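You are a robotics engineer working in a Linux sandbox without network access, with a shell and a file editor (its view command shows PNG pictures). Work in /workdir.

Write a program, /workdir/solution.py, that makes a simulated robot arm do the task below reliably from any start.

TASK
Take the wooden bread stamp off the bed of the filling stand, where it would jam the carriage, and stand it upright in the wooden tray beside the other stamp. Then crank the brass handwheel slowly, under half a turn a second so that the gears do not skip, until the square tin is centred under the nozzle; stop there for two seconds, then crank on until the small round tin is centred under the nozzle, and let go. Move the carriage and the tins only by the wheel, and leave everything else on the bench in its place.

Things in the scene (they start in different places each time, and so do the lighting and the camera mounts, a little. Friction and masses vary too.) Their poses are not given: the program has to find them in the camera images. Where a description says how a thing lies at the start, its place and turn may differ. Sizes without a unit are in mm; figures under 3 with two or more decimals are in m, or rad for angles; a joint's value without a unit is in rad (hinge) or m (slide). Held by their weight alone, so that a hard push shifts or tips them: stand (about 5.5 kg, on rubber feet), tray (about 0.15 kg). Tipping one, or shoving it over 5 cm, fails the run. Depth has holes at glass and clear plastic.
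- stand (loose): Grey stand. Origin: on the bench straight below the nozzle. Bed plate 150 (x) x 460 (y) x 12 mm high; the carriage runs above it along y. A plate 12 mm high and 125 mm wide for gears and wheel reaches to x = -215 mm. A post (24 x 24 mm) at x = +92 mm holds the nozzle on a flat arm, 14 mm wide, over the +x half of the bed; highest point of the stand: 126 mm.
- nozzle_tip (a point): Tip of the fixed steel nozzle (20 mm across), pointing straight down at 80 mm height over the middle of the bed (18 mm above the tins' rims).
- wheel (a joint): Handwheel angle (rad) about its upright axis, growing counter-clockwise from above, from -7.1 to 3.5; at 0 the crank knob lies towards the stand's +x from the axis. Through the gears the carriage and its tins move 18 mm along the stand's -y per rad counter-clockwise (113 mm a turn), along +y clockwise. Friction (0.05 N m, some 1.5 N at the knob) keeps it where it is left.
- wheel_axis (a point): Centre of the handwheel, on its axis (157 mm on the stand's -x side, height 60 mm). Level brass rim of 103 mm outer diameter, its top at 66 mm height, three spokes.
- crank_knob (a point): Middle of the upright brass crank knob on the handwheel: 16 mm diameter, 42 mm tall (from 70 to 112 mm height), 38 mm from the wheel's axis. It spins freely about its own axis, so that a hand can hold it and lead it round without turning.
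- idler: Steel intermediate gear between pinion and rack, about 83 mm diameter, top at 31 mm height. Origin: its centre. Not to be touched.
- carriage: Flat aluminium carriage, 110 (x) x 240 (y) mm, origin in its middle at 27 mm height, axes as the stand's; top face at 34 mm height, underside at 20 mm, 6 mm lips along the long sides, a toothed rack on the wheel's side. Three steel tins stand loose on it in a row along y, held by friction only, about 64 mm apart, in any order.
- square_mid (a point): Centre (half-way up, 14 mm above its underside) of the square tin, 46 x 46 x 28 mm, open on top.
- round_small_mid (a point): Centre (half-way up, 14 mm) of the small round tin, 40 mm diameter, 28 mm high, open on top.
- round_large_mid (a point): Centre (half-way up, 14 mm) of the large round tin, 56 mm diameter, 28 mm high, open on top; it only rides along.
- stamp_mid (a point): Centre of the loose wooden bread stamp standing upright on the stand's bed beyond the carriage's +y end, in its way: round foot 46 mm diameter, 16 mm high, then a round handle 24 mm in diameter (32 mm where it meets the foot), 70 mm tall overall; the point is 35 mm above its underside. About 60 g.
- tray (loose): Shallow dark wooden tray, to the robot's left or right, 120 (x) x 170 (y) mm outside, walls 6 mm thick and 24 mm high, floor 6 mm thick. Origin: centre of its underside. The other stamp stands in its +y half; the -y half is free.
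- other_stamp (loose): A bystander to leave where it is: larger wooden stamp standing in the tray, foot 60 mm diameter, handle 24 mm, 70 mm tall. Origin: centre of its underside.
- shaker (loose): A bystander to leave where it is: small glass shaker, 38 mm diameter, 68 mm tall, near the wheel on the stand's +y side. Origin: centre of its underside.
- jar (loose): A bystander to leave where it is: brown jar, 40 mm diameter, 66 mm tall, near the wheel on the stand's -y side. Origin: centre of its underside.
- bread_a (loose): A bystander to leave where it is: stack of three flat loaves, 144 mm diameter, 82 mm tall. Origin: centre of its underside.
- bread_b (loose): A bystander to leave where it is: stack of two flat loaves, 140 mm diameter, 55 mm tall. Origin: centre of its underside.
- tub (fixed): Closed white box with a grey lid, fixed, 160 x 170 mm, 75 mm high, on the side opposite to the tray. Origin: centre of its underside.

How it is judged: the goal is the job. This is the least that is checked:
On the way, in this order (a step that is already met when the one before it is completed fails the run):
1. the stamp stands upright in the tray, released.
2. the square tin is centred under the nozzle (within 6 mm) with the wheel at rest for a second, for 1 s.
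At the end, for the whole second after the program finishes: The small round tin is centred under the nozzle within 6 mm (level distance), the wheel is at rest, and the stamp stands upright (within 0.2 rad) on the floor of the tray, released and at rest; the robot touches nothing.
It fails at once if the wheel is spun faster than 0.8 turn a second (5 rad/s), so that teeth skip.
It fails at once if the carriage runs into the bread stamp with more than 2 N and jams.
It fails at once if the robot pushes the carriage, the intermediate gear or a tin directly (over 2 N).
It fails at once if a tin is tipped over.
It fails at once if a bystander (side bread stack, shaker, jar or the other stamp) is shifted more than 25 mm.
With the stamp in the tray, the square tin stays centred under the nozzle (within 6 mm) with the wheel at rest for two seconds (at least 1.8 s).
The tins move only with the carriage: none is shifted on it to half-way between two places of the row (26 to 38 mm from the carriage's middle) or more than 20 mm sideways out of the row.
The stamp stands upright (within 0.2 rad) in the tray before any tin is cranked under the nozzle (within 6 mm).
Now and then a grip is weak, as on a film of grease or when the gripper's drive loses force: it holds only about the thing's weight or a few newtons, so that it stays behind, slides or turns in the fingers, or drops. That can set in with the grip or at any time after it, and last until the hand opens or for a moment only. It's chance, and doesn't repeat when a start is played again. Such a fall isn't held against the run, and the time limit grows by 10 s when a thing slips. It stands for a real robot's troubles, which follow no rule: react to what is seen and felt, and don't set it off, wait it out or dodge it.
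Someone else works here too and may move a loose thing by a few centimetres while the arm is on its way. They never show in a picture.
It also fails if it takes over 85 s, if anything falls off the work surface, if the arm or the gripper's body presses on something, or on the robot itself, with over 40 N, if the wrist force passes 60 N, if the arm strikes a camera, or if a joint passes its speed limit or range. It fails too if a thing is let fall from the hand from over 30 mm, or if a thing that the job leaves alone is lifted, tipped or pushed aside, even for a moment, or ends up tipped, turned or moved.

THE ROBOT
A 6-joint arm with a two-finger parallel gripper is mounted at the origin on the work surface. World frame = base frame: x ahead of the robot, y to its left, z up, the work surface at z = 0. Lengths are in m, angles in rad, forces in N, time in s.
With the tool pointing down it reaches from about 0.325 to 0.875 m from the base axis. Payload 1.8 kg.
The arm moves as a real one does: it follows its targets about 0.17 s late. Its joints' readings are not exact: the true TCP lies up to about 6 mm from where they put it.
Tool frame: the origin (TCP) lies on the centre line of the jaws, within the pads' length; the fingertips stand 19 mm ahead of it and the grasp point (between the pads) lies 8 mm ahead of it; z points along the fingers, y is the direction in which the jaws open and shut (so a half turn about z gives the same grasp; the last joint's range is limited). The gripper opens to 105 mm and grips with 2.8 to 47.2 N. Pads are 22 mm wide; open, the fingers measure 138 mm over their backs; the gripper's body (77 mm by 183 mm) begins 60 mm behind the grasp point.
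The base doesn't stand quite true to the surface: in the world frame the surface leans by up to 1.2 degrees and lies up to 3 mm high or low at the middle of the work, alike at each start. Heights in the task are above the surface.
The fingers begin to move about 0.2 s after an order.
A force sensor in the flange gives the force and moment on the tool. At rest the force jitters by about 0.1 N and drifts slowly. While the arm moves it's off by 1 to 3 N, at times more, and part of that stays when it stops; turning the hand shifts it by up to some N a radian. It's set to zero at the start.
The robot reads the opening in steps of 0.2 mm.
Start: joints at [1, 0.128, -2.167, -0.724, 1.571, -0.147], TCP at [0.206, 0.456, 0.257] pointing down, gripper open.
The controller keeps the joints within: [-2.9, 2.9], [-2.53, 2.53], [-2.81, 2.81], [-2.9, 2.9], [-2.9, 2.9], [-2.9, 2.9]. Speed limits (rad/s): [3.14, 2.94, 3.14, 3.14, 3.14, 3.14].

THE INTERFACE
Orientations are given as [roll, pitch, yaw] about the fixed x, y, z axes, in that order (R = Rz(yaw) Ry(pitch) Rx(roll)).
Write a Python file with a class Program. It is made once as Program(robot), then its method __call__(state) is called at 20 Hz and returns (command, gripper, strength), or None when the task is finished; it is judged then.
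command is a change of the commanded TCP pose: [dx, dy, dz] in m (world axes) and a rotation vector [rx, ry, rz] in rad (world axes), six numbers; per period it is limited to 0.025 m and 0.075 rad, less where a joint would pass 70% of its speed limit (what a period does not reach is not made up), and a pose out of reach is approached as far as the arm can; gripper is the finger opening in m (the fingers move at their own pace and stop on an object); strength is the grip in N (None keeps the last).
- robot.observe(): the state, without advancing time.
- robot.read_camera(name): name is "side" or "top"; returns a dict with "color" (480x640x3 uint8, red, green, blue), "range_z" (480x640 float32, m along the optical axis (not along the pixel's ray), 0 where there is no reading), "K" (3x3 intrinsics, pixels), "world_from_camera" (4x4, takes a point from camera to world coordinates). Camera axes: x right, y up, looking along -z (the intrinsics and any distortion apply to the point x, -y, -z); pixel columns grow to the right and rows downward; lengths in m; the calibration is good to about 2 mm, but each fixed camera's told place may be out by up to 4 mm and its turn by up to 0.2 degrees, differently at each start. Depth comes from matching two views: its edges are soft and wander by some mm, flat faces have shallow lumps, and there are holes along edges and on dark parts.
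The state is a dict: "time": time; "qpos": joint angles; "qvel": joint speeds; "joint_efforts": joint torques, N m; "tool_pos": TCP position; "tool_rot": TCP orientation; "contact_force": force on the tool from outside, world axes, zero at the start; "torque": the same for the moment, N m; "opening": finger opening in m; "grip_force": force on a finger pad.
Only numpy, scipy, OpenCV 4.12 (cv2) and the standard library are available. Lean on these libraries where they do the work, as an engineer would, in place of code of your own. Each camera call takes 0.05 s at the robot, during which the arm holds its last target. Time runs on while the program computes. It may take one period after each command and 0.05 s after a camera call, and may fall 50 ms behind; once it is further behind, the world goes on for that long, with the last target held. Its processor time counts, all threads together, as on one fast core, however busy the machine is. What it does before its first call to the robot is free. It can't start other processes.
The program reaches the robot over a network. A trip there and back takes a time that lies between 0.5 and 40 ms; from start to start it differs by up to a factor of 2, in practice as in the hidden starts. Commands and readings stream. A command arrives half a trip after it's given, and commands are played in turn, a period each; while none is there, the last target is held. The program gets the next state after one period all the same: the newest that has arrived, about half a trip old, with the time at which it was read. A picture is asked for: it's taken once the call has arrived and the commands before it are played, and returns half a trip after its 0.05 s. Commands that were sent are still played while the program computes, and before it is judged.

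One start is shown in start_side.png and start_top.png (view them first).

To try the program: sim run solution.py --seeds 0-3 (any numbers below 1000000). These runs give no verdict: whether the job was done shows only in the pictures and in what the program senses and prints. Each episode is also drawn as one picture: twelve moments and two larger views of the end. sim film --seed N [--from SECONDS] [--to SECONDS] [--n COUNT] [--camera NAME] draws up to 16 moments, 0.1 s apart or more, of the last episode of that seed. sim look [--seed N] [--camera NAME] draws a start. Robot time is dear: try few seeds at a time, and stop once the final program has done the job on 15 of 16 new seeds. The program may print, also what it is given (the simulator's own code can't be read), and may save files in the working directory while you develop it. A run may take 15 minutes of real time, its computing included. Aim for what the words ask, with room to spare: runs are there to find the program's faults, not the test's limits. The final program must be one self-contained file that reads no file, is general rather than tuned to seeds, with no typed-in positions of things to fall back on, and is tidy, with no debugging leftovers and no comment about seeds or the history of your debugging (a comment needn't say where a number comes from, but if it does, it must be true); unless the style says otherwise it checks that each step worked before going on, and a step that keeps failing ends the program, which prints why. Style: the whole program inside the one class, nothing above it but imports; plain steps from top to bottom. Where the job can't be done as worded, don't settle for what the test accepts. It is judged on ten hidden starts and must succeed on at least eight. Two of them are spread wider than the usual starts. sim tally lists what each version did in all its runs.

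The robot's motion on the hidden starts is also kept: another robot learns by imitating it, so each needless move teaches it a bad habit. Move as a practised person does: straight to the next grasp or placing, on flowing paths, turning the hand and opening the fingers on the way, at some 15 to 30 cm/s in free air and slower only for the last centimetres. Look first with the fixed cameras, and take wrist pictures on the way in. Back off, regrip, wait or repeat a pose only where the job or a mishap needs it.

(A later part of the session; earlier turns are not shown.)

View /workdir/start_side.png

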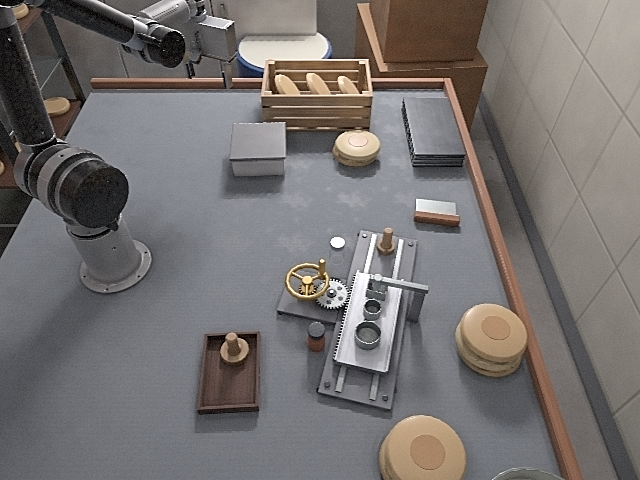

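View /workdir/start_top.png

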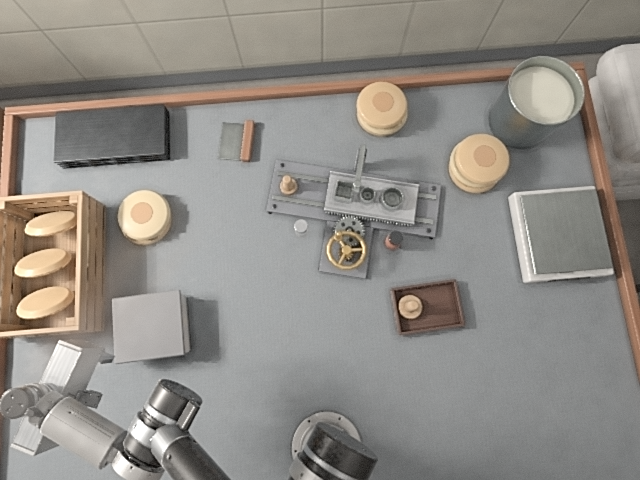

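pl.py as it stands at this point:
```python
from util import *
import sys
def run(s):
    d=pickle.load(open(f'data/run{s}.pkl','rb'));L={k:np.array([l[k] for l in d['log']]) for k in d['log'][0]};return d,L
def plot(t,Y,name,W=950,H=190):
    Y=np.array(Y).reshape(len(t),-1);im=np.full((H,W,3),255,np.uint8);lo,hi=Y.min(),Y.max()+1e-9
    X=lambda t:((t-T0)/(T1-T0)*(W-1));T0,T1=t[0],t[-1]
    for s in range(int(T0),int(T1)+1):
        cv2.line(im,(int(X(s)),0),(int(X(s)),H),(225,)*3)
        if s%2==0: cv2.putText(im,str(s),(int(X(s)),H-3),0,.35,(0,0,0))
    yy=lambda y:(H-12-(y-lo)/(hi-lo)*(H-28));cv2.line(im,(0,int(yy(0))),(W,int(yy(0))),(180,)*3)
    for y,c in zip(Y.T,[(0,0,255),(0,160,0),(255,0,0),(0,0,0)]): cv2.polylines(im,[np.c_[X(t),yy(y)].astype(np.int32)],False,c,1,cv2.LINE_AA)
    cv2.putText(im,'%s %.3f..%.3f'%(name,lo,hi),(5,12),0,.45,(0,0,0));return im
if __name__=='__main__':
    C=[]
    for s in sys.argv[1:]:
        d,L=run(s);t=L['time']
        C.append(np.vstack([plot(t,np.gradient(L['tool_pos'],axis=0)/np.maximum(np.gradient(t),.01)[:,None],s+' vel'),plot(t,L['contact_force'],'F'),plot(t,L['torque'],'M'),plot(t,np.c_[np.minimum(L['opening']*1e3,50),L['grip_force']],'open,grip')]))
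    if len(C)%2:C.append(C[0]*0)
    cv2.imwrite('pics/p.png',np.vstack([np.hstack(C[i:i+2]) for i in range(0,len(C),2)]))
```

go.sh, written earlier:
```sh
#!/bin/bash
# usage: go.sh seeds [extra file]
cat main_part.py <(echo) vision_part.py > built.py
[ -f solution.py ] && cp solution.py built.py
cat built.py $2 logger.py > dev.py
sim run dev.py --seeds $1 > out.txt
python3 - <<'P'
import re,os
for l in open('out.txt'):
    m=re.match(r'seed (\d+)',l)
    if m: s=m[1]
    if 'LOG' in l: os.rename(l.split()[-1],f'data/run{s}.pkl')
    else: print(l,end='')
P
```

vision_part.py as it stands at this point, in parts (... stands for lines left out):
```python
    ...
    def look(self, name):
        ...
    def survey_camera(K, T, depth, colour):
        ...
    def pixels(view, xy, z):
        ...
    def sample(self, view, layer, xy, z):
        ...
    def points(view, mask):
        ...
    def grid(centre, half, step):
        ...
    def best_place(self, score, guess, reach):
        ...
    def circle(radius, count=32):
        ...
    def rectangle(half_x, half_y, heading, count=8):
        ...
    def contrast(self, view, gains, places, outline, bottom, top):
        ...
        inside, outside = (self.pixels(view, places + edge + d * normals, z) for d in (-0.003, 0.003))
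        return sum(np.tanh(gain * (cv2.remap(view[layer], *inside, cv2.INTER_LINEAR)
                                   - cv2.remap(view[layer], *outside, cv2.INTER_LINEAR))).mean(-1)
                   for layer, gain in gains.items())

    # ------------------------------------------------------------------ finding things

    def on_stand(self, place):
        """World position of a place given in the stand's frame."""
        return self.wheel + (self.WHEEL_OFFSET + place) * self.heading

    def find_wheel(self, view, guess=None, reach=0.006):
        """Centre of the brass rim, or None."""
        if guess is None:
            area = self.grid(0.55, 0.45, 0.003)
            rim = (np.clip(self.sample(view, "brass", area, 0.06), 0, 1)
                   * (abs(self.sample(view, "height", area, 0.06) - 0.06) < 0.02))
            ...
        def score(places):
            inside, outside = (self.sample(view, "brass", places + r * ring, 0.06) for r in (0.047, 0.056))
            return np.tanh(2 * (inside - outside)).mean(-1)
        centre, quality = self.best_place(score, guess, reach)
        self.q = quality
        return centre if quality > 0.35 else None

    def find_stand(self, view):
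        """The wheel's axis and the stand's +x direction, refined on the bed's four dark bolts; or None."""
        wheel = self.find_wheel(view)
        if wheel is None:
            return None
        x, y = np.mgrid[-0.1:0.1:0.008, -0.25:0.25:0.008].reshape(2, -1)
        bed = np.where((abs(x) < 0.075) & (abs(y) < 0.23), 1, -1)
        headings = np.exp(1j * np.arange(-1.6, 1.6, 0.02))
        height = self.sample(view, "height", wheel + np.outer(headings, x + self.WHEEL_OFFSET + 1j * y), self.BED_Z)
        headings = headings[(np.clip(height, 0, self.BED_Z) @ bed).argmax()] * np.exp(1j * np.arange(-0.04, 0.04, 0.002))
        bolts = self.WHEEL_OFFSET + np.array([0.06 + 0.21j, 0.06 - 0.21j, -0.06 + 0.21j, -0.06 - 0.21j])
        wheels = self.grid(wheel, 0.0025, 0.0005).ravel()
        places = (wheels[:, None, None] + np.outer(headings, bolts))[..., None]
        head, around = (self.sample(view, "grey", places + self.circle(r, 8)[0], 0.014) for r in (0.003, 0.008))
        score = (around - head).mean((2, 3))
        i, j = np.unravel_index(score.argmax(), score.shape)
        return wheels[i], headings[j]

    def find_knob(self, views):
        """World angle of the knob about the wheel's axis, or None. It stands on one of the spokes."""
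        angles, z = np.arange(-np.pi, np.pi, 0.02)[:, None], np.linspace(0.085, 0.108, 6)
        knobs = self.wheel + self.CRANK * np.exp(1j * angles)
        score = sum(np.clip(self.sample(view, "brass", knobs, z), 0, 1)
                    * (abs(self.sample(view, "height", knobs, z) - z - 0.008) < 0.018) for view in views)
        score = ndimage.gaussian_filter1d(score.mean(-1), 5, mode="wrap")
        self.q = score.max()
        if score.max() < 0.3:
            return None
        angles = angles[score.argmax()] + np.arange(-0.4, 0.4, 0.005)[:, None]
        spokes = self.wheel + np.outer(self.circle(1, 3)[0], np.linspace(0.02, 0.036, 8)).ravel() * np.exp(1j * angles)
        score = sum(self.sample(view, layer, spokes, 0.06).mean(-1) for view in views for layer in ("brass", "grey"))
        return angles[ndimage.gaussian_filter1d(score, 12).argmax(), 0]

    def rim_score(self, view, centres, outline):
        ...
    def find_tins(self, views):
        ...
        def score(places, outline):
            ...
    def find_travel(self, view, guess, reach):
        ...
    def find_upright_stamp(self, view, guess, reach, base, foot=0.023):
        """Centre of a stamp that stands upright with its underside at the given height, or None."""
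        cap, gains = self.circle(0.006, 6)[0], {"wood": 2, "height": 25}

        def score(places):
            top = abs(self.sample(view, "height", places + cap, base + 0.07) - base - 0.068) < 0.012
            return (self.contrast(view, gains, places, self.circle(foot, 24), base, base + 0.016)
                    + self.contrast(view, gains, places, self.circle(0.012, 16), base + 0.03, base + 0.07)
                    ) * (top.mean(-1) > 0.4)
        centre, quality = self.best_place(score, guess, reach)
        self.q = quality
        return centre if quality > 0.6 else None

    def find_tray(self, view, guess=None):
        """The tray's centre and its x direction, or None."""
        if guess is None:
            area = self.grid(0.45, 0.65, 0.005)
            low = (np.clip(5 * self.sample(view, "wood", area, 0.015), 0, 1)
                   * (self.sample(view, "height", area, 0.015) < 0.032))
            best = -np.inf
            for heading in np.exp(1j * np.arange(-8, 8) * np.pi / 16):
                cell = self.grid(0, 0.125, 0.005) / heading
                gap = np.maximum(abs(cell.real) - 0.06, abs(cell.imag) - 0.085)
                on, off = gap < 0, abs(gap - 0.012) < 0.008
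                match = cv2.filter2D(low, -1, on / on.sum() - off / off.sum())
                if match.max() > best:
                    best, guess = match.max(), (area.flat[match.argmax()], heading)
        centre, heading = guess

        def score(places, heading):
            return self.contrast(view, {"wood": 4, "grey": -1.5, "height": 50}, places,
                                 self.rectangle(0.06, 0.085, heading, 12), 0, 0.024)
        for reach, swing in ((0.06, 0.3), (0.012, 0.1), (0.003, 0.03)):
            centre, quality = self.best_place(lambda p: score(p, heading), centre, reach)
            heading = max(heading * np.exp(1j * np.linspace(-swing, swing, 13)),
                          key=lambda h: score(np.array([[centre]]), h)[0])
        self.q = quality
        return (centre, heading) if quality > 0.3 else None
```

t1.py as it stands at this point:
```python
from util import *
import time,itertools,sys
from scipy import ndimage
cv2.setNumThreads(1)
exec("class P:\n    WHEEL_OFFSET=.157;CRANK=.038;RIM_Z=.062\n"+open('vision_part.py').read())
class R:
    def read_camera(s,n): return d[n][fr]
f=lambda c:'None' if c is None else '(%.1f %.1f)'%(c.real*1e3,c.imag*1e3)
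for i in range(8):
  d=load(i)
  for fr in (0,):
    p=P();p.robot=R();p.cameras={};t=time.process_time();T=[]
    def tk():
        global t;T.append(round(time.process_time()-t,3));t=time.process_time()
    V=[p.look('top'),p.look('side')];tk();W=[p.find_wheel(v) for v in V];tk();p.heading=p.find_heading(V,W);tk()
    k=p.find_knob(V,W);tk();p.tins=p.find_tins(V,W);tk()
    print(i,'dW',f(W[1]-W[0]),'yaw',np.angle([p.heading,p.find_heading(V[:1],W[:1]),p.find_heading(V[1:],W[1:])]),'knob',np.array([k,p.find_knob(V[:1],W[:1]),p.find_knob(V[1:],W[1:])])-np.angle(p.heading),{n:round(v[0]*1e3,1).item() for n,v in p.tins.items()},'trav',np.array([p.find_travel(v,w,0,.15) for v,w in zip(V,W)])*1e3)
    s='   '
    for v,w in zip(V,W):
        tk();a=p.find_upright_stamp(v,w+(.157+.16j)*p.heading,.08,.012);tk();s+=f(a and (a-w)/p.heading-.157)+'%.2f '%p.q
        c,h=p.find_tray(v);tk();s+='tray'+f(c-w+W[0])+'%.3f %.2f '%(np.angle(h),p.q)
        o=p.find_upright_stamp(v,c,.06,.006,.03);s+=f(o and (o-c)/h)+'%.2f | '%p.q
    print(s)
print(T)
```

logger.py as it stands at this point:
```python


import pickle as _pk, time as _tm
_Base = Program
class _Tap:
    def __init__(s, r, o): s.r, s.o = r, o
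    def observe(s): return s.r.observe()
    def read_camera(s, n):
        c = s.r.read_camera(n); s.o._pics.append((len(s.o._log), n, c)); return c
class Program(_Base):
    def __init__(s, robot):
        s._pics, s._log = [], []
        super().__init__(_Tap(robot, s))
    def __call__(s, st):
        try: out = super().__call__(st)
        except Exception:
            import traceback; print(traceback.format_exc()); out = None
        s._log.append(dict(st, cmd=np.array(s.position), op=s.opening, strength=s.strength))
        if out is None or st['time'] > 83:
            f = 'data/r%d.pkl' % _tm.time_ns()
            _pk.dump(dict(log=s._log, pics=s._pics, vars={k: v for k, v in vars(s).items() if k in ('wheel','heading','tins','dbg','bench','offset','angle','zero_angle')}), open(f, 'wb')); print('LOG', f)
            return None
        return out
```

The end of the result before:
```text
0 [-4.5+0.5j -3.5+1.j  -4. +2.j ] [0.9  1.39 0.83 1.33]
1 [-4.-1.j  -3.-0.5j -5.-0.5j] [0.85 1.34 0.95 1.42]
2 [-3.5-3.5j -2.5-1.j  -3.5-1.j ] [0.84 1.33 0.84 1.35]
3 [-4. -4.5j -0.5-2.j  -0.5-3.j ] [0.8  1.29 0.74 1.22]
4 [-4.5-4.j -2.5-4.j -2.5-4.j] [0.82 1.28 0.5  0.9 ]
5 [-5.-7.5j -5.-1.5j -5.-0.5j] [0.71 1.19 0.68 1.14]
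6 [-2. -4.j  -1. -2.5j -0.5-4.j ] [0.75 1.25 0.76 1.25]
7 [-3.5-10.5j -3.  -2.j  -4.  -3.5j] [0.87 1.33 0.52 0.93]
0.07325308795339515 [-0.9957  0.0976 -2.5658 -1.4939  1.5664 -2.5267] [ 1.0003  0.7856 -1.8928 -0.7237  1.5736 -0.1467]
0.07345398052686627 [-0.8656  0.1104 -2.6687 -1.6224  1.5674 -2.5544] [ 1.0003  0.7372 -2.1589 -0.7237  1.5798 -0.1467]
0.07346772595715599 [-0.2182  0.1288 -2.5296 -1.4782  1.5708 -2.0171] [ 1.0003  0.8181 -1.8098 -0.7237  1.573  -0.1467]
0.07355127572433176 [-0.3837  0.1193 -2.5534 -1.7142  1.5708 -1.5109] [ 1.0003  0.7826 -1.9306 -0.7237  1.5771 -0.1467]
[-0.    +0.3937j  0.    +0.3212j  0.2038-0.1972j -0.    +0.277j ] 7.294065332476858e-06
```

```bash
cd /workdir; cat > head.py <<'E'
import itertools

import cv2
import numpy as np
from scipy import ndimage
from scipy.spatial import cKDTree
from scipy.spatial.transform import Rotation


class Program:
    """Puts the bread stamp in the tray, then cranks the square and the small tin under the nozzle.

    Level places and directions are complex numbers x + iy, and heights count from the bench.
    A pose of the hand is [x, y, z, yaw, pitch] in the robot's frame; at pitch 0 it points down.
    """

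    PERIOD = 0.05
    TRIES = 4
    SPEED = 0.27            # m/s in free air
    CRANK_RATE = 1.4        # rad/s
    WHEEL_OFFSET = 0.157    # from the wheel's axis to the nozzle
    CRANK = 0.038           # from the wheel's axis to the knob
    FEED = 0.018            # carriage travel per rad
    RIM_Z = 0.062           # rims of the tins
    BED_Z = 0.012           # bed of the stand
    FLOOR_Z = 0.006         # floor of the tray
    HANDLE = 0.024          # diameter of the stamp's handle
    KNOB = 0.016            # diameter of the knob
    LYING_TILT = 1.77       # rad from upright of a stamp that lies on its side

    def __init__(self, robot):
        cv2.setNumThreads(1)
        self.robot = robot
        self.cameras = {}
        self.hand_error = 0j            # where the cameras see the hand, less where its joints put it
        self.plan = np.zeros((0, 5))    # changes of pose still to be sent, one for each period
        self.opening, self.strength = 0.105, 12.0
        self.steps = self.job()

    def __call__(self, state):
        self.state = state
        try:
            return next(self.steps, None)
        except RuntimeError as reason:
            print(f"Stopped: {reason}.")
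            return None

    @staticmethod
    def need(found, what):
        if found is None:
            raise RuntimeError(f"cannot find {what}")
        return found

    # ------------------------------------------------------------------ the job

    def job(self):
        self.survey()

        # Stand the stamp in the tray; the pictures taken on arriving over the knob confirm it.
        for _ in range(self.TRIES):
            if (yield from self.pick_stamp()) and (yield from self.place_stamp()):
                side = yield from self.reach_knob()
                if self.sees_stamp_placed(side) or self.sees_stamp_placed(self.look("top")):
                    break
            print("The stamp is not seen standing in the tray: looking for it.")
            yield from self.search_stamp()
            if self.lying is None and self.in_tray(self.stamp):
                side = yield from self.reach_knob()
                break
        else:
            raise RuntimeError("the stamp could not be stood in the tray")

        # Crank the square tin under the nozzle, rest, then the small round one.
        yield from self.grip_knob(side)
        yield from self.centre_tin("square")
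        yield from self.wait(2.1)
        yield from self.centre_tin("small")
        yield from self.leave_knob()

    def survey(self):
        """Find everything from the start pose, with the two cameras made to agree on the wheel."""
        _, pitch, yaw = self.state["tool_rot"]
        self.pose = np.r_[self.state["tool_pos"], yaw, pitch]
        top, side = views = self.look("top"), self.look("side")
        wheel, self.heading = self.find_stand(top, self.need(self.find_wheel(top), "the wheel"))
        gap = (self.need(self.find_wheel(side, wheel, 0.021), "the wheel from the side") - wheel) / 2
        top["eye"] += [gap.real, gap.imag, 0]
        side["eye"] -= [gap.real, gap.imag, 0]
        self.wheel, self.bench = wheel + gap, (top["plane"] + side["plane"]) / 2

        self.angle = self.need(self.find_knob(views), "the crank knob")
        self.tins = self.need(self.find_tins(views), "the three tins")
        self.travel_zero = self.need(self.find_travel(side, 0, 0.006), "the tins from the side")
        self.travel = 0.0
        self.tray = self.need(self.find_tray(top), "the tray")
        other = self.need(self.find_upright_stamp(top, self.tray[0], 0.06, self.FLOOR_Z, 0.03), "the other stamp")
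        self.other_stamp = (other - self.tray[0]) / self.tray[1]
        self.stamp = self.need(self.find_upright_stamp(top, self.on_stand(0.16j), 0.08, self.BED_Z), "the stamp")
        self.stamp_base, self.lying = self.BED_Z, None

        arm = ndimage.maximum_filter(top["height"] > 0.2, 11)
        scene = self.points(top, ~arm & (top["depth"] > 0.1) & (top["height"] > 0.008))
        self.scene = scene[abs(scene[:, :2] @ [1, 1j] - self.stamp) > 0.035]
        self.first_top, self.first_stamp = top, self.stamp

    def pick_stamp(self):
        """Go to the stamp, look at it again on the way down and grip its handle. True if it is held."""
        self.opening, self.strength = 0.06, 12.0
        yaw, pitch = self.choose_grasp()
        yield from self.move(self.over(self.stamp, 0.16, yaw, pitch))
        if self.lying is None:
            yield from self.move(self.over(self.stamp, self.stamp_base + 0.108, yaw), blend=0.25)
            side = self.look("side")
            self.locate_hand(side)
            seen = self.find_upright_stamp(side, self.stamp, 0.075, self.stamp_base)
            if seen is not None and abs(seen - self.stamp) > 0.008:
                self.stamp = seen
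                yield from self.move(self.over(seen, self.stamp_base + 0.108, yaw), blend=0.2)
            elif seen is not None:
                self.stamp = (self.stamp + seen) / 2
        if (yield from self.lower(self.grasp_pose(yaw, pitch), 0.12, 8)):
            return False
        return (yield from self.close(self.HANDLE))

    def place_stamp(self):
        """Carry the stamp to the free half of the tray and set it down. False if it slips on the way."""
        target = self.choose_placing()
        way = np.linspace(self.stamp, self.free_spot(), 30)
        distance = cKDTree(np.c_[way.real, way.imag]).query(self.scene[:, :2], distance_upper_bound=0.07)[0]
        lift = self.scene[np.isfinite(distance), 2].max(initial=0.08) + 0.02
        up = np.array([0, 0, 1, 0, 0])
        for pose, blend in ((self.pose + (lift - self.stamp_base) * up, 0.45),
                            (target + (lift - self.FLOOR_Z) * up, 0.45), (target + 0.08 * up, 0.25)):
            self.aim(pose, self.SPEED)
            while self.under_way(blend):
                yield self.tick()
                if not self.holds(self.HANDLE):
                    self.halt()
                    return False
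                if self.grip_is_weak():
                    self.strength = 25.0

        self.tray = self.find_tray(self.look("side"), self.tray) or self.tray
        moved = self.choose_placing()
        if np.linalg.norm((moved - target)[:2]) > 0.008:
            yield from self.move(moved + 0.08 * up, blend=0.25)
        if not (yield from self.lower(moved + 0.005 * up, 0.15, 5, blend=0.3)):
            yield from self.lower(moved - 0.012 * up, 0.012, 2.5)
        held = self.holds(self.HANDLE)
        self.stamp, self.stamp_base = self.free_spot(), self.FLOOR_Z
        yield from self.release(0.05)
        yield from self.move(self.pose + 0.08 * up)
        return held

    def sees_stamp_placed(self, view):
        stamp = self.find_upright_stamp(view, self.stamp, 0.021, self.FLOOR_Z)
        return stamp is not None and self.in_tray(stamp)

    def search_stamp(self):
        """Find the stamp after a mishap: under the hand if it still stands there, else with the arm aside."""
        yield from self.release(0.06)
        hand = complex(*self.pose[:2]) + self.hand_error
        clear = self.over(hand, 0.14, *self.pose[3:])
        if clear[2] > self.pose[2]:
            yield from self.move(clear, blend=0)
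        stamp = self.find_upright_stamp(self.look("side"), self.stamp, 0.03, self.stamp_base)
        if stamp is not None:
            self.stamp, self.lying = stamp, None
            return
        bearing = np.angle(hand) + (0.75 if np.angle(hand) < 0.25 else -0.75)
        yield from self.move(self.over(hand, 0.19, *self.pose[3:]))
        yield from self.move(self.over(0.42 * np.exp(1j * bearing), 0.25, bearing + 1.0), blend=0)
        last = None
        for _ in range(20):
            yield from self.wait(0.25)
            top = self.look("top")
            self.tray = self.find_tray(top, self.tray) or self.tray
            found = self.find_fallen_stamp(top)
            if found and last and abs(found[0] - last[0]) < 0.002:
                self.stamp, self.stamp_base, self.lying = found
                return
            last = found
        raise RuntimeError("the stamp slipped and is nowhere seen at rest")

    def reach_knob(self):
        """Bring the open hand over the knob; returns the side view taken on arriving."""
        self.opening = 0.05
        knob = self.knob()
        yaw = self.yaw_for(knob, self.heading)
        yield from self.move(self.over(knob, 0.17, yaw))
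        yield from self.move(self.over(knob, 0.145, yaw), blend=0.2)
        return self.look("side")

    def grip_knob(self, side):
        """Take hold of the knob, allowing for a stand that was moved since the first look."""
        for _ in range(self.TRIES):
            self.locate_hand(side)
            wheel = self.find_wheel(side, self.wheel, 0.06)
            if wheel is not None and abs(wheel - self.wheel) > 0.005:
                self.wheel, self.heading = wheel, self.find_stand(side, wheel)[1]
            angle = self.find_knob([side])
            if angle is not None and abs(np.exp(1j * angle) - np.exp(1j * self.angle)) > 0.1:
                self.angle = angle
                self.travel = self.need(self.find_travel(side, self.travel, 0.1), "the tins") - self.travel_zero
            grip = self.over(self.knob(), 0.099, self.pose[3] + self.plan[:, 3].sum())
            if np.linalg.norm((grip - self.pose)[:2]) > 0.01:
                yield from self.move(self.over(self.knob(), 0.145, grip[3]), blend=0.2)
            if not (yield from self.lower(grip, 0.1, 8)):
                yield from self.wait(0.1)
                self.strength = 15.0
                if (yield from self.close(self.KNOB, self.give_way)):
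                    return
            yield from self.leave_knob()
            side = self.look("side")
        raise RuntimeError("the crank knob could not be gripped")

    def centre_tin(self, name):
        """Crank until the side camera shows the tin under the nozzle, gripping anew if the knob slips."""
        goal = -self.tins[name][0]
        for attempt in range(2 * self.TRIES):
            if (yield from self.crank((self.travel - goal) / self.FEED)):
                yield from self.wait(0.3)
                seen = self.find_travel(self.look("side"), self.travel, 0.1)
                self.travel = self.need(seen, "the tins") - self.travel_zero
                if abs(self.travel - goal) < (0.002 if attempt < 2 else 0.003):
                    return
            else:
                print("The grip on the knob failed: gripping it again.")
                yield from self.leave_knob()
                yield from self.grip_knob(self.look("side"))
        raise RuntimeError(f"the {name} tin could not be centred under the nozzle")

    def crank(self, turn):
        """Lead the knob round by the given angle. False if the grip fails."""
        for share in self.profile(abs(turn) / self.CRANK_RATE, 0.6):
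            before = self.knob()
            self.angle += share * turn
            self.travel -= share * turn * self.FEED
            step = self.knob() - before
            yield self.tick(self.give_way() + [step.real, step.imag, 0])
            if not self.holds(self.KNOB) or self.grip_is_weak():
                return False
        return True

    def give_way(self):
        """A small step that yields to the forces along the crank and the axle, which turn nothing."""
        force = self.state["contact_force"] - self.free_force
        crank = complex(*(self.state["tool_pos"][:2] - self.pose[:2])) + self.knob() - self.wheel
        axes = np.array([[crank.real, crank.imag, 0] / abs(crank), [0, 0, 1]])
        load = axes @ force
        return np.clip(load - np.clip(load, -2, 2), -25, 25) * [0.0004, 0.0002] * self.PERIOD @ axes

    def leave_knob(self):
        yield from self.release(0.05 if self.holds(self.KNOB) else self.state["opening"])
        self.aim(self.pose + [0, 0, 0.055, 0, 0], 0.2)
        yield from self.wait(self.PERIOD * len(self.plan))
        self.opening = 0.05

    # ------------------------------------------------------------------ places and poses

    def on_stand(self, place):
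        """World position of a place given in the stand's frame."""
        return self.wheel + (self.WHEEL_OFFSET + place) * self.heading

    def knob(self):
        return self.wheel + self.CRANK * np.exp(1j * self.angle) * self.heading

    def free_spot(self):
        centre, heading = self.tray
        return centre - 0.036j * np.sign(self.other_stamp.imag) * heading

    def in_tray(self, place):
        place = (place - self.tray[0]) / self.tray[1]
        return abs(place.real) < 0.04 and abs(place.imag) < 0.065

    def over(self, place, height, yaw, pitch=0.0):
        """The pose that puts the TCP at a height over a place seen by the cameras."""
        place = place - self.hand_error
        return np.array([place.real, place.imag, height + self.bench @ [place.real, place.imag, 1], yaw, pitch])

    @staticmethod
    def yaw_for(place, jaws):
        """The yaw at which the jaws shut along a direction, as far as the last joint allows."""
        return np.angle(place) + np.pi / 2 + min(np.angle(jaws / place), 0.9)

    @staticmethod
    def attitude(pose):
        return Rotation.from_euler("xyz", [np.pi, pose[4], pose[3]])

    def grasp_pose(self, yaw, pitch):
        if self.lying is None:
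            return self.over(self.stamp, self.stamp_base + 0.051, yaw)
        pose = self.over(self.stamp + 0.015 * self.lying, self.stamp_base + 0.019, yaw, pitch)
        pose[:3] -= self.attitude(pose).apply([0, 0, 0.008])
        return pose

    def choose_grasp(self):
        """Yaw and pitch for the grasp. For a lying stamp the hand leans over the handle's end."""
        if self.lying is None:
            return self.yaw_for(self.stamp, self.heading), 0.0
        grasps = [(np.angle(self.stamp) + np.angle(sign * self.lying / self.stamp), sign * lean)
                  for sign in (1, -1) for lean in np.arange(0.2, 0.91, 0.1)
                  if abs(np.angle(sign * self.lying / self.stamp)) < 1.9]
        yaw, self.grasp_pitch = max(grasps, key=lambda g: self.clearance(self.grasp_pose(*g)) + 0.02 * abs(g[1]))
        if self.clearance(self.grasp_pose(yaw, self.grasp_pitch)) < 0:
            raise RuntimeError("the stamp lies where the hand cannot get at it")
        return yaw, self.grasp_pitch

    def choose_placing(self):
        """The pose that stands the stamp on the free spot, righting it if it was picked up lying."""
        spot = self.free_spot()
        if self.lying is None:
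            return self.over(spot, self.FLOOR_Z + 0.051, self.yaw_for(spot, self.tray[1]))
        lean = min(self.LYING_TILT - abs(self.grasp_pitch), 1.15)
        tilt = self.LYING_TILT - abs(self.grasp_pitch) - lean
        height = self.FLOOR_Z + 0.049 * np.cos(tilt) + 0.017 * np.sin(tilt)
        sign = -np.sign(self.grasp_pitch)
        poses = [self.over(spot + sign * np.exp(1j * yaw) * (0.013 - 0.049 * np.sin(tilt)),
                           height + 0.008 * np.cos(lean), yaw, sign * lean)
                 for yaw in np.arange(-3, 3, 0.15) if abs(yaw - np.angle(spot)) < 2.1]
        pose = max(poses, key=lambda pose: self.clearance(pose) - 0.002 * abs(pose[3] - self.pose[3]))
        if self.clearance(pose) < 0:
            raise RuntimeError("there is no room at the tray to right the stamp")
        return pose

    def clearance(self, pose):
        """Gap, up to 25 mm, between the scene and the gripper's body and wrist links, taken as balls."""
        hand = [(0, y, -z, 0.026) for y in (-0.07, -0.035, 0, 0.035, 0.07) for z in (0.08, 0.135)]
        hand = np.array(hand + [(-0.04, 0, -0.072, 0.02), (0, 0, -0.197, 0.04)])
        centres = pose[:3] + self.attitude(pose).apply(hand[:, :3])
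        wrist = centres[-1]
        bearing = np.arctan2(wrist[1], wrist[0]) - np.arcsin(min(0.0735 / np.hypot(*wrist[:2]), 1))
        hinge = np.array([-np.sin(bearing), np.cos(bearing), 0])
        link = np.cross(hinge, self.attitude(pose).apply([0, 0, 1]))
        link *= 0.204 / np.linalg.norm(link)
        centres = np.vstack([centres, wrist + link / 2, wrist + link, wrist + link - 0.08 * hinge])
        centres[:, 2] -= centres[:, :2] @ self.bench[:2] + self.bench[2]
        gaps = np.minimum(self.scene_tree.query(centres, distance_upper_bound=0.1)[0], centres[:, 2])
        return min((gaps - np.r_[hand[:, 3], 0.045, 0.055, 0.055]).min(), 0.025)

    # ------------------------------------------------------------------ moving and gripping

    def profile(self, duration, ramp):
        """Shares of a move for each period: steady speed with smooth ends."""
        shares = np.convolve(np.ones(int(duration / self.PERIOD) + 1), np.hanning(round(ramp / self.PERIOD) + 2)[1:-1])
        return shares / shares.sum()

    def aim(self, pose, speed):
        """Plan a move to a pose. It is laid over what is left of earlier moves, which rounds the corner."""
        change = pose - self.pose - self.plan.sum(0)
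        shares = self.profile(max(np.linalg.norm(change[:3]) / speed, np.linalg.norm(change[3:]) / 0.9), 0.5)
        self.plan = np.pad(self.plan, ((0, max(0, len(shares) - len(self.plan))), (0, 0)))
        self.plan[:len(shares)] += np.outer(shares, change)

    def tick(self, shift=(0, 0, 0)):
        """The command for one period: the plan's next step plus a shift."""
        before = self.pose
        self.pose = before + self.plan[:1].sum(0) + np.r_[shift, 0, 0]
        self.plan = self.plan[1:]
        turn = (self.attitude(self.pose) * self.attitude(before).inv()).as_rotvec()
        return np.r_[(self.pose - before)[:3], turn], self.opening, self.strength

    def under_way(self, blend):
        return len(self.plan) > round(blend / self.PERIOD)

    def move(self, pose, blend=0.45):
        """Move through free air, handing over to the next step `blend` seconds before the end."""
        self.aim(pose, self.SPEED)
        while self.under_way(blend):
            yield self.tick()

    def lower(self, pose, speed, limit, blend=0.0):
        """Move down, stopping where the hand is pushed up with more than `limit` N. True if it was."""
        self.aim(pose, speed)
        free = self.state["contact_force"][2]
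        while self.under_way(blend):
            yield self.tick()
            push = self.state["contact_force"][2] - free
            if push > limit:
                self.plan = self.plan[:0]
                rise = self.state["tool_pos"][2] - self.pose[2]
                count = int(abs(rise) / 0.012) + 1
                for _ in range(count):
                    yield self.tick([0, 0, rise / count])
                return True
            free += 0.15 * push
        return False

    def halt(self):
        """Replace the plan by a short, smooth stop."""
        self.plan = np.outer([0.8, 0.55, 0.3, 0.1], self.plan[:1].sum(0))

    def wait(self, duration):
        for _ in range(round(duration / self.PERIOD)):
            yield self.tick()

    def close(self, width, give_way=None):
        """Shut the fingers. True once they have held something of that width firmly for a moment."""
        self.opening, firm = 0.0, 0
        self.free_force = self.state["contact_force"]
        for _ in range(40):
            if self.state["opening"] > width + 0.025:
                self.free_force = (self.free_force + self.state["contact_force"]) / 2
            yield self.tick(give_way() if give_way else (0, 0, 0))
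            gripping = abs(self.state["opening"] - width) < 0.003 and not self.grip_is_weak()
            firm = firm + 1 if gripping else 0
            if firm == 3:
                return True
            if self.state["opening"] < width / 2:
                break
        return False

    def release(self, opening):
        self.opening = opening
        for _ in range(20):
            if self.state["opening"] > opening - 0.015:
                return
            yield self.tick()
        raise RuntimeError("the fingers do not open")

    def holds(self, width):
        return self.state["opening"] > width - 0.004

    def grip_is_weak(self):
        return self.state["grip_force"] < 6

E
python3 - <<'E'
s=open('vision_part.py').read()
def R(a,b):
    global s
    assert a in s,a
    s=s.replace(a,b)
s=''.join(l for l in s.splitlines(True) if 'self.q =' not in l)
R('''    def on_stand(self, place):
        """World position of a place given in the stand's frame."""
        return self.wheel + (self.WHEEL_OFFSET + place) * self.heading

''','')
R('''find_stand(self, view):
        """The wheel's axis and the stand's +x direction, refined on the bed's four dark bolts; or None."""
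        wheel = self.find_wheel(view)
        if wheel is None:
            return None
''','''find_stand(self, view, wheel):
        """The wheel's axis and the stand's +x direction, from the bed's outline and its four dark bolts."""
''')
R('self.grid(wheel, 0.0025, 0.0005)','self.grid(wheel, 0.004, 0.0005)')
R('World angle of the knob about the wheel\'s axis','Angle of the knob from the stand\'s +x')
R('knobs = self.wheel + self.CRANK * np.exp(1j * angles)','knobs = self.wheel + self.CRANK * np.exp(1j * angles) * self.heading')
R('spokes = self.wheel + np.outer(self.circle(1, 3)[0], np.linspace(0.02, 0.036, 8)).ravel() * np.exp(1j * angles)','spokes = np.outer(self.circle(1, 3)[0], np.linspace(0.02, 0.036, 8)).ravel()\n        spokes = self.wheel + spokes * np.exp(1j * angles) * self.heading')
R('{"wood": 2, "height": 25}','{"wood": 2}')
R('quality > 0.6 else','quality > 0.3 else')
R('quality > 0.3 else None\n\n    def find_tray','''quality > 0.3 else None

    def find_fallen_stamp(self, view):
        """The stamp wherever it fell: middle, height of its support and, if it lies, its handle's direction."""
        xy = (view["eye"] + view["rays"] * view["depth"][..., None])[..., :2] @ [1, 1j]
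        new = (view["wood"] - self.first_top["wood"] > 0.15) | (view["height"] - self.first_top["height"] > 0.012)
        mask = ((new | (abs(xy - self.first_stamp) < 0.04)) & (view["wood"] > 0.4) & (abs(view["height"] - 0.07) < 0.06)
                & (abs(xy - self.tray[0] - self.other_stamp * self.tray[1]) > 0.034))
        labels, _ = ndimage.label(ndimage.binary_opening(mask, iterations=2))
        sizes = np.bincount(labels.ravel())
        sizes[sizes > 700] = 0
        if sizes.max() < 100:
            return None
        blob = labels == sizes.argmax()
        middle = xy[blob].mean()
        around = ndimage.binary_dilation(blob, iterations=6) & ~ndimage.binary_dilation(blob, iterations=3)
        base = float(np.percentile(view["height"][around], 40))
        if np.percentile(view["height"][blob], 95) > base + 0.057:
            centre = self.find_upright_stamp(view, middle, 0.015, base)
            return None if centre is None else (centre, base, None)

        def score(places, handle):
            parts = ((-0.027, 0.008, 0.023, 0.022), (0.011, 0.024, 0.013, 0.014))
            return sum(self.contrast(view, {"wood": 2}, places + along * handle,
                                     self.rectangle(half_length, radius, handle), base + z, base + z)
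                       for along, half_length, radius, z in parts)
        centre, quality, handle = max(((*self.best_place(lambda p: score(p, handle), middle, 0.015), handle)
                                       for handle in self.circle(1, 60)[0]), key=lambda fit: fit[1])
        return (centre, base, handle) if quality > 0.2 else None

    def find_tray''')
R('(centre, heading) if quality > 0.3','(centre, heading) if quality > 0.55')
R('((0.06, 0.3), (0.012, 0.1), (0.003, 0.03))','((0.06, 0.3), (0.009, 0.06))')
R('self.rectangle(0.06, 0.085, heading, 12)','self.rectangle(0.06, 0.085, heading)')
s=open('head.py').read()+s
R('''        self.first_top, self''','''        self.scene_tree = cKDTree(self.scene, balanced_tree=False, compact_nodes=False)
        self.first_top, self''')
open('solution.py','w').write(s)
E
cat >> logger.py <<'E'
def _fmt(o):
    if isinstance(o, (complex, np.complexfloating)): return '(%.1f %.1f)' % (o.real*1e3, o.imag*1e3)
    if isinstance(o, (float, np.floating)): return '%.4f' % o
    if isinstance(o, tuple): return ' '.join(map(_fmt, o))
    if isinstance(o, dict): return str({k: _fmt(v[0]) for k, v in o.items()})
    return str(o)
def _wrap(n):
    f = getattr(Program, n)
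    def g(s, *a, **k):
        r = f(s, *a, **k); print('[%.1f %s %s]' % (s.state['time'], n.replace('find_',''), _fmt(s.hand_error if n == 'locate_hand' else r)), end=' '); return r
    setattr(Program, n, g)
for _n in 'find_wheel find_knob find_tins find_travel find_upright_stamp find_fallen_stamp find_tray locate_hand'.split(): _wrap(_n)
E
sed -i "s/print('LOG', f)/print('\\\\nLOG', f)/" logger.py
cat >> solution.py <<'E'

    def locate_hand(self, view):
        """Update the hand's error from the gripper's flat body: its near face and its two ends."""
        state = self.robot.observe()
        x, y, z = state["tool_pos"]
        hand, z = complex(x, y), z - self.bench @ [x, y, 1]
        jaws = np.exp(1j * (state["tool_rot"][2] - np.pi / 2))
        seen = (self.points(view, abs(view["height"] - z - 0.115) < 0.025)[:, :2] @ [1, 1j] - hand) / jaws + 0.022j
        face = seen.imag[(abs(seen.real) < 0.07) & (abs(seen.imag) < 0.015)]
        if len(face) > 200:
            errors = (np.arange(-0.012, 0.012, 0.0005)[:, None] + 1j * np.median(face)) * jaws
            score = self.contrast(view, {"height": 6}, hand + errors, self.rectangle(0.0915, 0.022, jaws),
                                  z + 0.07, z + 0.157)
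            self.hand_error = errors[score.argmax(), 0]
E
./go.sh 0-3; python3 pl.py 0 1 2 3
```

View /workdir/pics/p.png

```text
seed 0: stopped at 0.11 s: the program stopped with an error, or used up its computing time (0.11 s)
  peaks (forces smoothed over 0.04 s; joint_speed as a share of its limit): {'wrist_N': 0.01, 'joint_speed': 0.0}
  printed:
    Traceback (most recent call last):
      File "/workdir/dev.py", line 707, in __call__
        s._log.append(dict(st, cmd=np.array(s.position), op=s.opening, strength=s.strength))
                                            ^^^^^^^^^^
    AttributeError: 'Program' object has no attribute 'position'
    [0.0 wheel (451.0 -103.0)] Traceback (most recent call last):
      File "/workdir/dev.py", line 704, in __call__
        try: out = super().__call__(st)
                   ~~~~~~~~~~~~~~~~^^^^
      File "/workdir/dev.py", line 43, in __call__
        return next(self.steps, None)
      File "/workdir/dev.py", line 57, in job
        self.survey()
        ~~~~~~~~~~~^^
      File "/workdir/dev.py", line 85, in survey
        wheel, self.heading = self.find_stand(top, self.need(self.find_wheel(top), "the wheel"))
                              ~~~~~~~~~~~~~~~^^^^^^^^^^^^^^^^^^^^^^^^^^^^^^^^^^^^^^^^^^^^^^^^^^^
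      File "/workdir/dev.py", line 551, in find_stand
        head, around = (self.sample(view, "grey", places + self.circle(r, 8)[0], 0.014) for r in (0.003, 0.008))
        ^^^^^^^^^^^^
      File "/workdir/dev.py", line 551, in <genexpr>
        head, around = (self.sample(view, "grey", places + self.circle(r, 8)[0], 0.014) for r in (0.003, 0.008))
                        ~~~~~~~~~~~^^^^^^^^^^^^^^^^^^^^^^^^^^^^^^^^^^^^^^^^^^^^^^^^^^^^
      File "/workdir/dev.py", line 475, in sample
        values = cv2.remap(view[layer], *self.pixels(view, xy, z), cv2.INTER_LINEAR)
    cv2.error: OpenCV(4.12.0) /io/opencv/modules/imgproc/src/imgwarp.cpp:1713: error: (-215:Assertion failed) dst.cols < SHRT_MAX && dst.rows < SHRT_MAX && src.cols < SHRT_MAX && src.rows < SHRT_MAX in function 'remap'
    
seed 1: stopped at 0.11 s: the program stopped with an error, or used up its computing time (0.11 s)
  peaks (forces smoothed over 0.04 s; joint_speed as a share of its limit): {'wrist_N': 0.01, 'joint_speed': 0.0}
  printed:
    Traceback (most recent call last):
      File "/workdir/dev.py", line 707, in __call__
        s._log.append(dict(st, cmd=np.array(s.position), op=s.opening, strength=s.strength))
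                                            ^^^^^^^^^^
    AttributeError: 'Program' object has no attribute 'position'
    [0.0 wheel (424.0 -45.0)] Traceback (most recent call last):
      File "/workdir/dev.py", line 704, in __call__
        try: out = super().__call__(st)
                   ~~~~~~~~~~~~~~~~^^^^
      File "/workdir/dev.py", line 43, in __call__
        return next(self.steps, None)
      File "/workdir/dev.py", line 57, in job
        self.survey()
        ~~~~~~~~~~~^^
      File "/workdir/dev.py", line 85, in survey
        wheel, self.heading = self.find_stand(top, self.need(self.find_wheel(top), "the wheel"))
                              ~~~~~~~~~~~~~~~^^^^^^^^^^^^^^^^^^^^^^^^^^^^^^^^^^^^^^^^^^^^^^^^^^^
      File "/workdir/dev.py", line 551, in find_stand
        head, around = (self.sample(view, "grey", places + self.circle(r, 8)[0], 0.014) for r in (0.003, 0.008))
        ^^^^^^^^^^^^
      File "/workdir/dev.py", line 551, in <genexpr>
        head, around = (self.sample(view, "grey", places + self.circle(r, 8)[0], 0.014) for r in (0.003, 0.008))
                        ~~~~~~~~~~~^^^^^^^^^^^^^^^^^^^^^^^^^^^^^^^^^^^^^^^^^^^^^^^^^^^^
      File "/workdir/dev.py", line 475, in sample
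        values = cv2.remap(view[layer], *self.pixels(view, xy, z), cv2.INTER_LINEAR)
    cv2.error: OpenCV(4.12.0) /io/opencv/modules/imgproc/src/imgwarp.cpp:1713: error: (-215:Assertion failed) dst.cols < SHRT_MAX && dst.rows < SHRT_MAX && src.cols < SHRT_MAX && src.rows < SHRT_MAX in function 'remap'
    
seed 2: stopped at 0.11 s: the program stopped with an error, or used up its computing time (0.11 s)
  peaks (forces smoothed over 0.04 s; joint_speed as a share of its limit): {'wrist_N': 0.01, 'joint_speed': 0.0}
  printed:
    Traceback (most recent call last):
      File "/workdir/dev.py", line 707, in __call__
        s._log.append(dict(st, cmd=np.array(s.position), op=s.opening, strength=s.strength))
                                            ^^^^^^^^^^
    AttributeError: 'Program' object has no attribute 'position'
    [0.0 wheel (473.5 8.0)] Traceback (most recent call last):
      File "/workdir/dev.py", line 704, in __call__
        try: out = super().__call__(st)
                   ~~~~~~~~~~~~~~~~^^^^
      File "/workdir/dev.py", line 43, in __call__
        return next(self.steps, None)
      File "/workdir/dev.py", line 57, in job
        self.survey()
        ~~~~~~~~~~~^^
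      File "/workdir/dev.py", line 85, in survey
        wheel, self.heading = self.find_stand(top, self.need(self.find_wheel(top), "the wheel"))
                              ~~~~~~~~~~~~~~~^^^^^^^^^^^^^^^^^^^^^^^^^^^^^^^^^^^^^^^^^^^^^^^^^^^
      File "/workdir/dev.py", line 551, in find_stand
        head, around = (self.sample(view, "grey", places + self.circle(r, 8)[0], 0.014) for r in (0.003, 0.008))
        ^^^^^^^^^^^^
      File "/workdir/dev.py", line 551, in <genexpr>
        head, around = (self.sample(view, "grey", places + self.circle(r, 8)[0], 0.014) for r in (0.003, 0.008))
                        ~~~~~~~~~~~^^^^^^^^^^^^^^^^^^^^^^^^^^^^^^^^^^^^^^^^^^^^^^^^^^^^
      File "/workdir/dev.py", line 475, in sample
        values = cv2.remap(view[layer], *self.pixels(view, xy, z), cv2.INTER_LINEAR)
    cv2.error: OpenCV(4.12.0) /io/opencv/modules/imgproc/src/imgwarp.cpp:1713: error: (-215:Assertion failed) dst.cols < SHRT_MAX && dst.rows < SHRT_MAX && src.cols < SHRT_MAX && src.rows < SHRT_MAX in function 'remap'
    
seed 3: stopped at 0.11 s: the program stopped with an error, or used up its computing time (0.11 s)
  peaks (forces smoothed over 0.04 s; joint_speed as a share of its limit): {'wrist_N': 0.01, 'joint_speed': 0.0}
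  printed:
    Traceback (most recent call last):
      File "/workdir/dev.py", line 707, in __call__
        s._log.append(dict(st, cmd=np.array(s.position), op=s.opening, strength=s.strength))
                                            ^^^^^^^^^^
    AttributeError: 'Program' object has no attribute 'position'
    [0.0 wheel (469.5 -71.5)] Traceback (most recent call last):
      File "/workdir/dev.py", line 704, in __call__
        try: out = super().__call__(st)
                   ~~~~~~~~~~~~~~~~^^^^
      File "/workdir/dev.py", line 43, in __call__
        return next(self.steps, None)
      File "/workdir/dev.py", line 57, in job
        self.survey()
        ~~~~~~~~~~~^^
      File "/workdir/dev.py", line 85, in survey
        wheel, self.heading = self.find_stand(top, self.need(self.find_wheel(top), "the wheel"))
                              ~~~~~~~~~~~~~~~^^^^^^^^^^^^^^^^^^^^^^^^^^^^^^^^^^^^^^^^^^^^^^^^^^^
      File "/workdir/dev.py", line 551, in find_stand
        head, around = (self.sample(view, "grey", places + self.circle(r, 8)[0], 0.014) for r in (0.003, 0.008))
        ^^^^^^^^^^^^
      File "/workdir/dev.py", line 551, in <genexpr>
        head, around = (self.sample(view, "grey", places + self.circle(r, 8)[0], 0.014) for r in (0.003, 0.008))
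                        ~~~~~~~~~~~^^^^^^^^^^^^^^^^^^^^^^^^^^^^^^^^^^^^^^^^^^^^^^^^^^^^
      File "/workdir/dev.py", line 475, in sample
        values = cv2.remap(view[layer], *self.pixels(view, xy, z), cv2.INTER_LINEAR)
    cv2.error: OpenCV(4.12.0) /io/opencv/modules/imgproc/src/imgwarp.cpp:1713: error: (-215:Assertion failed) dst.cols < SHRT_MAX && dst.rows < SHRT_MAX && src.cols < SHRT_MAX && src.rows < SHRT_MAX in function 'remap'
    
4 run
```

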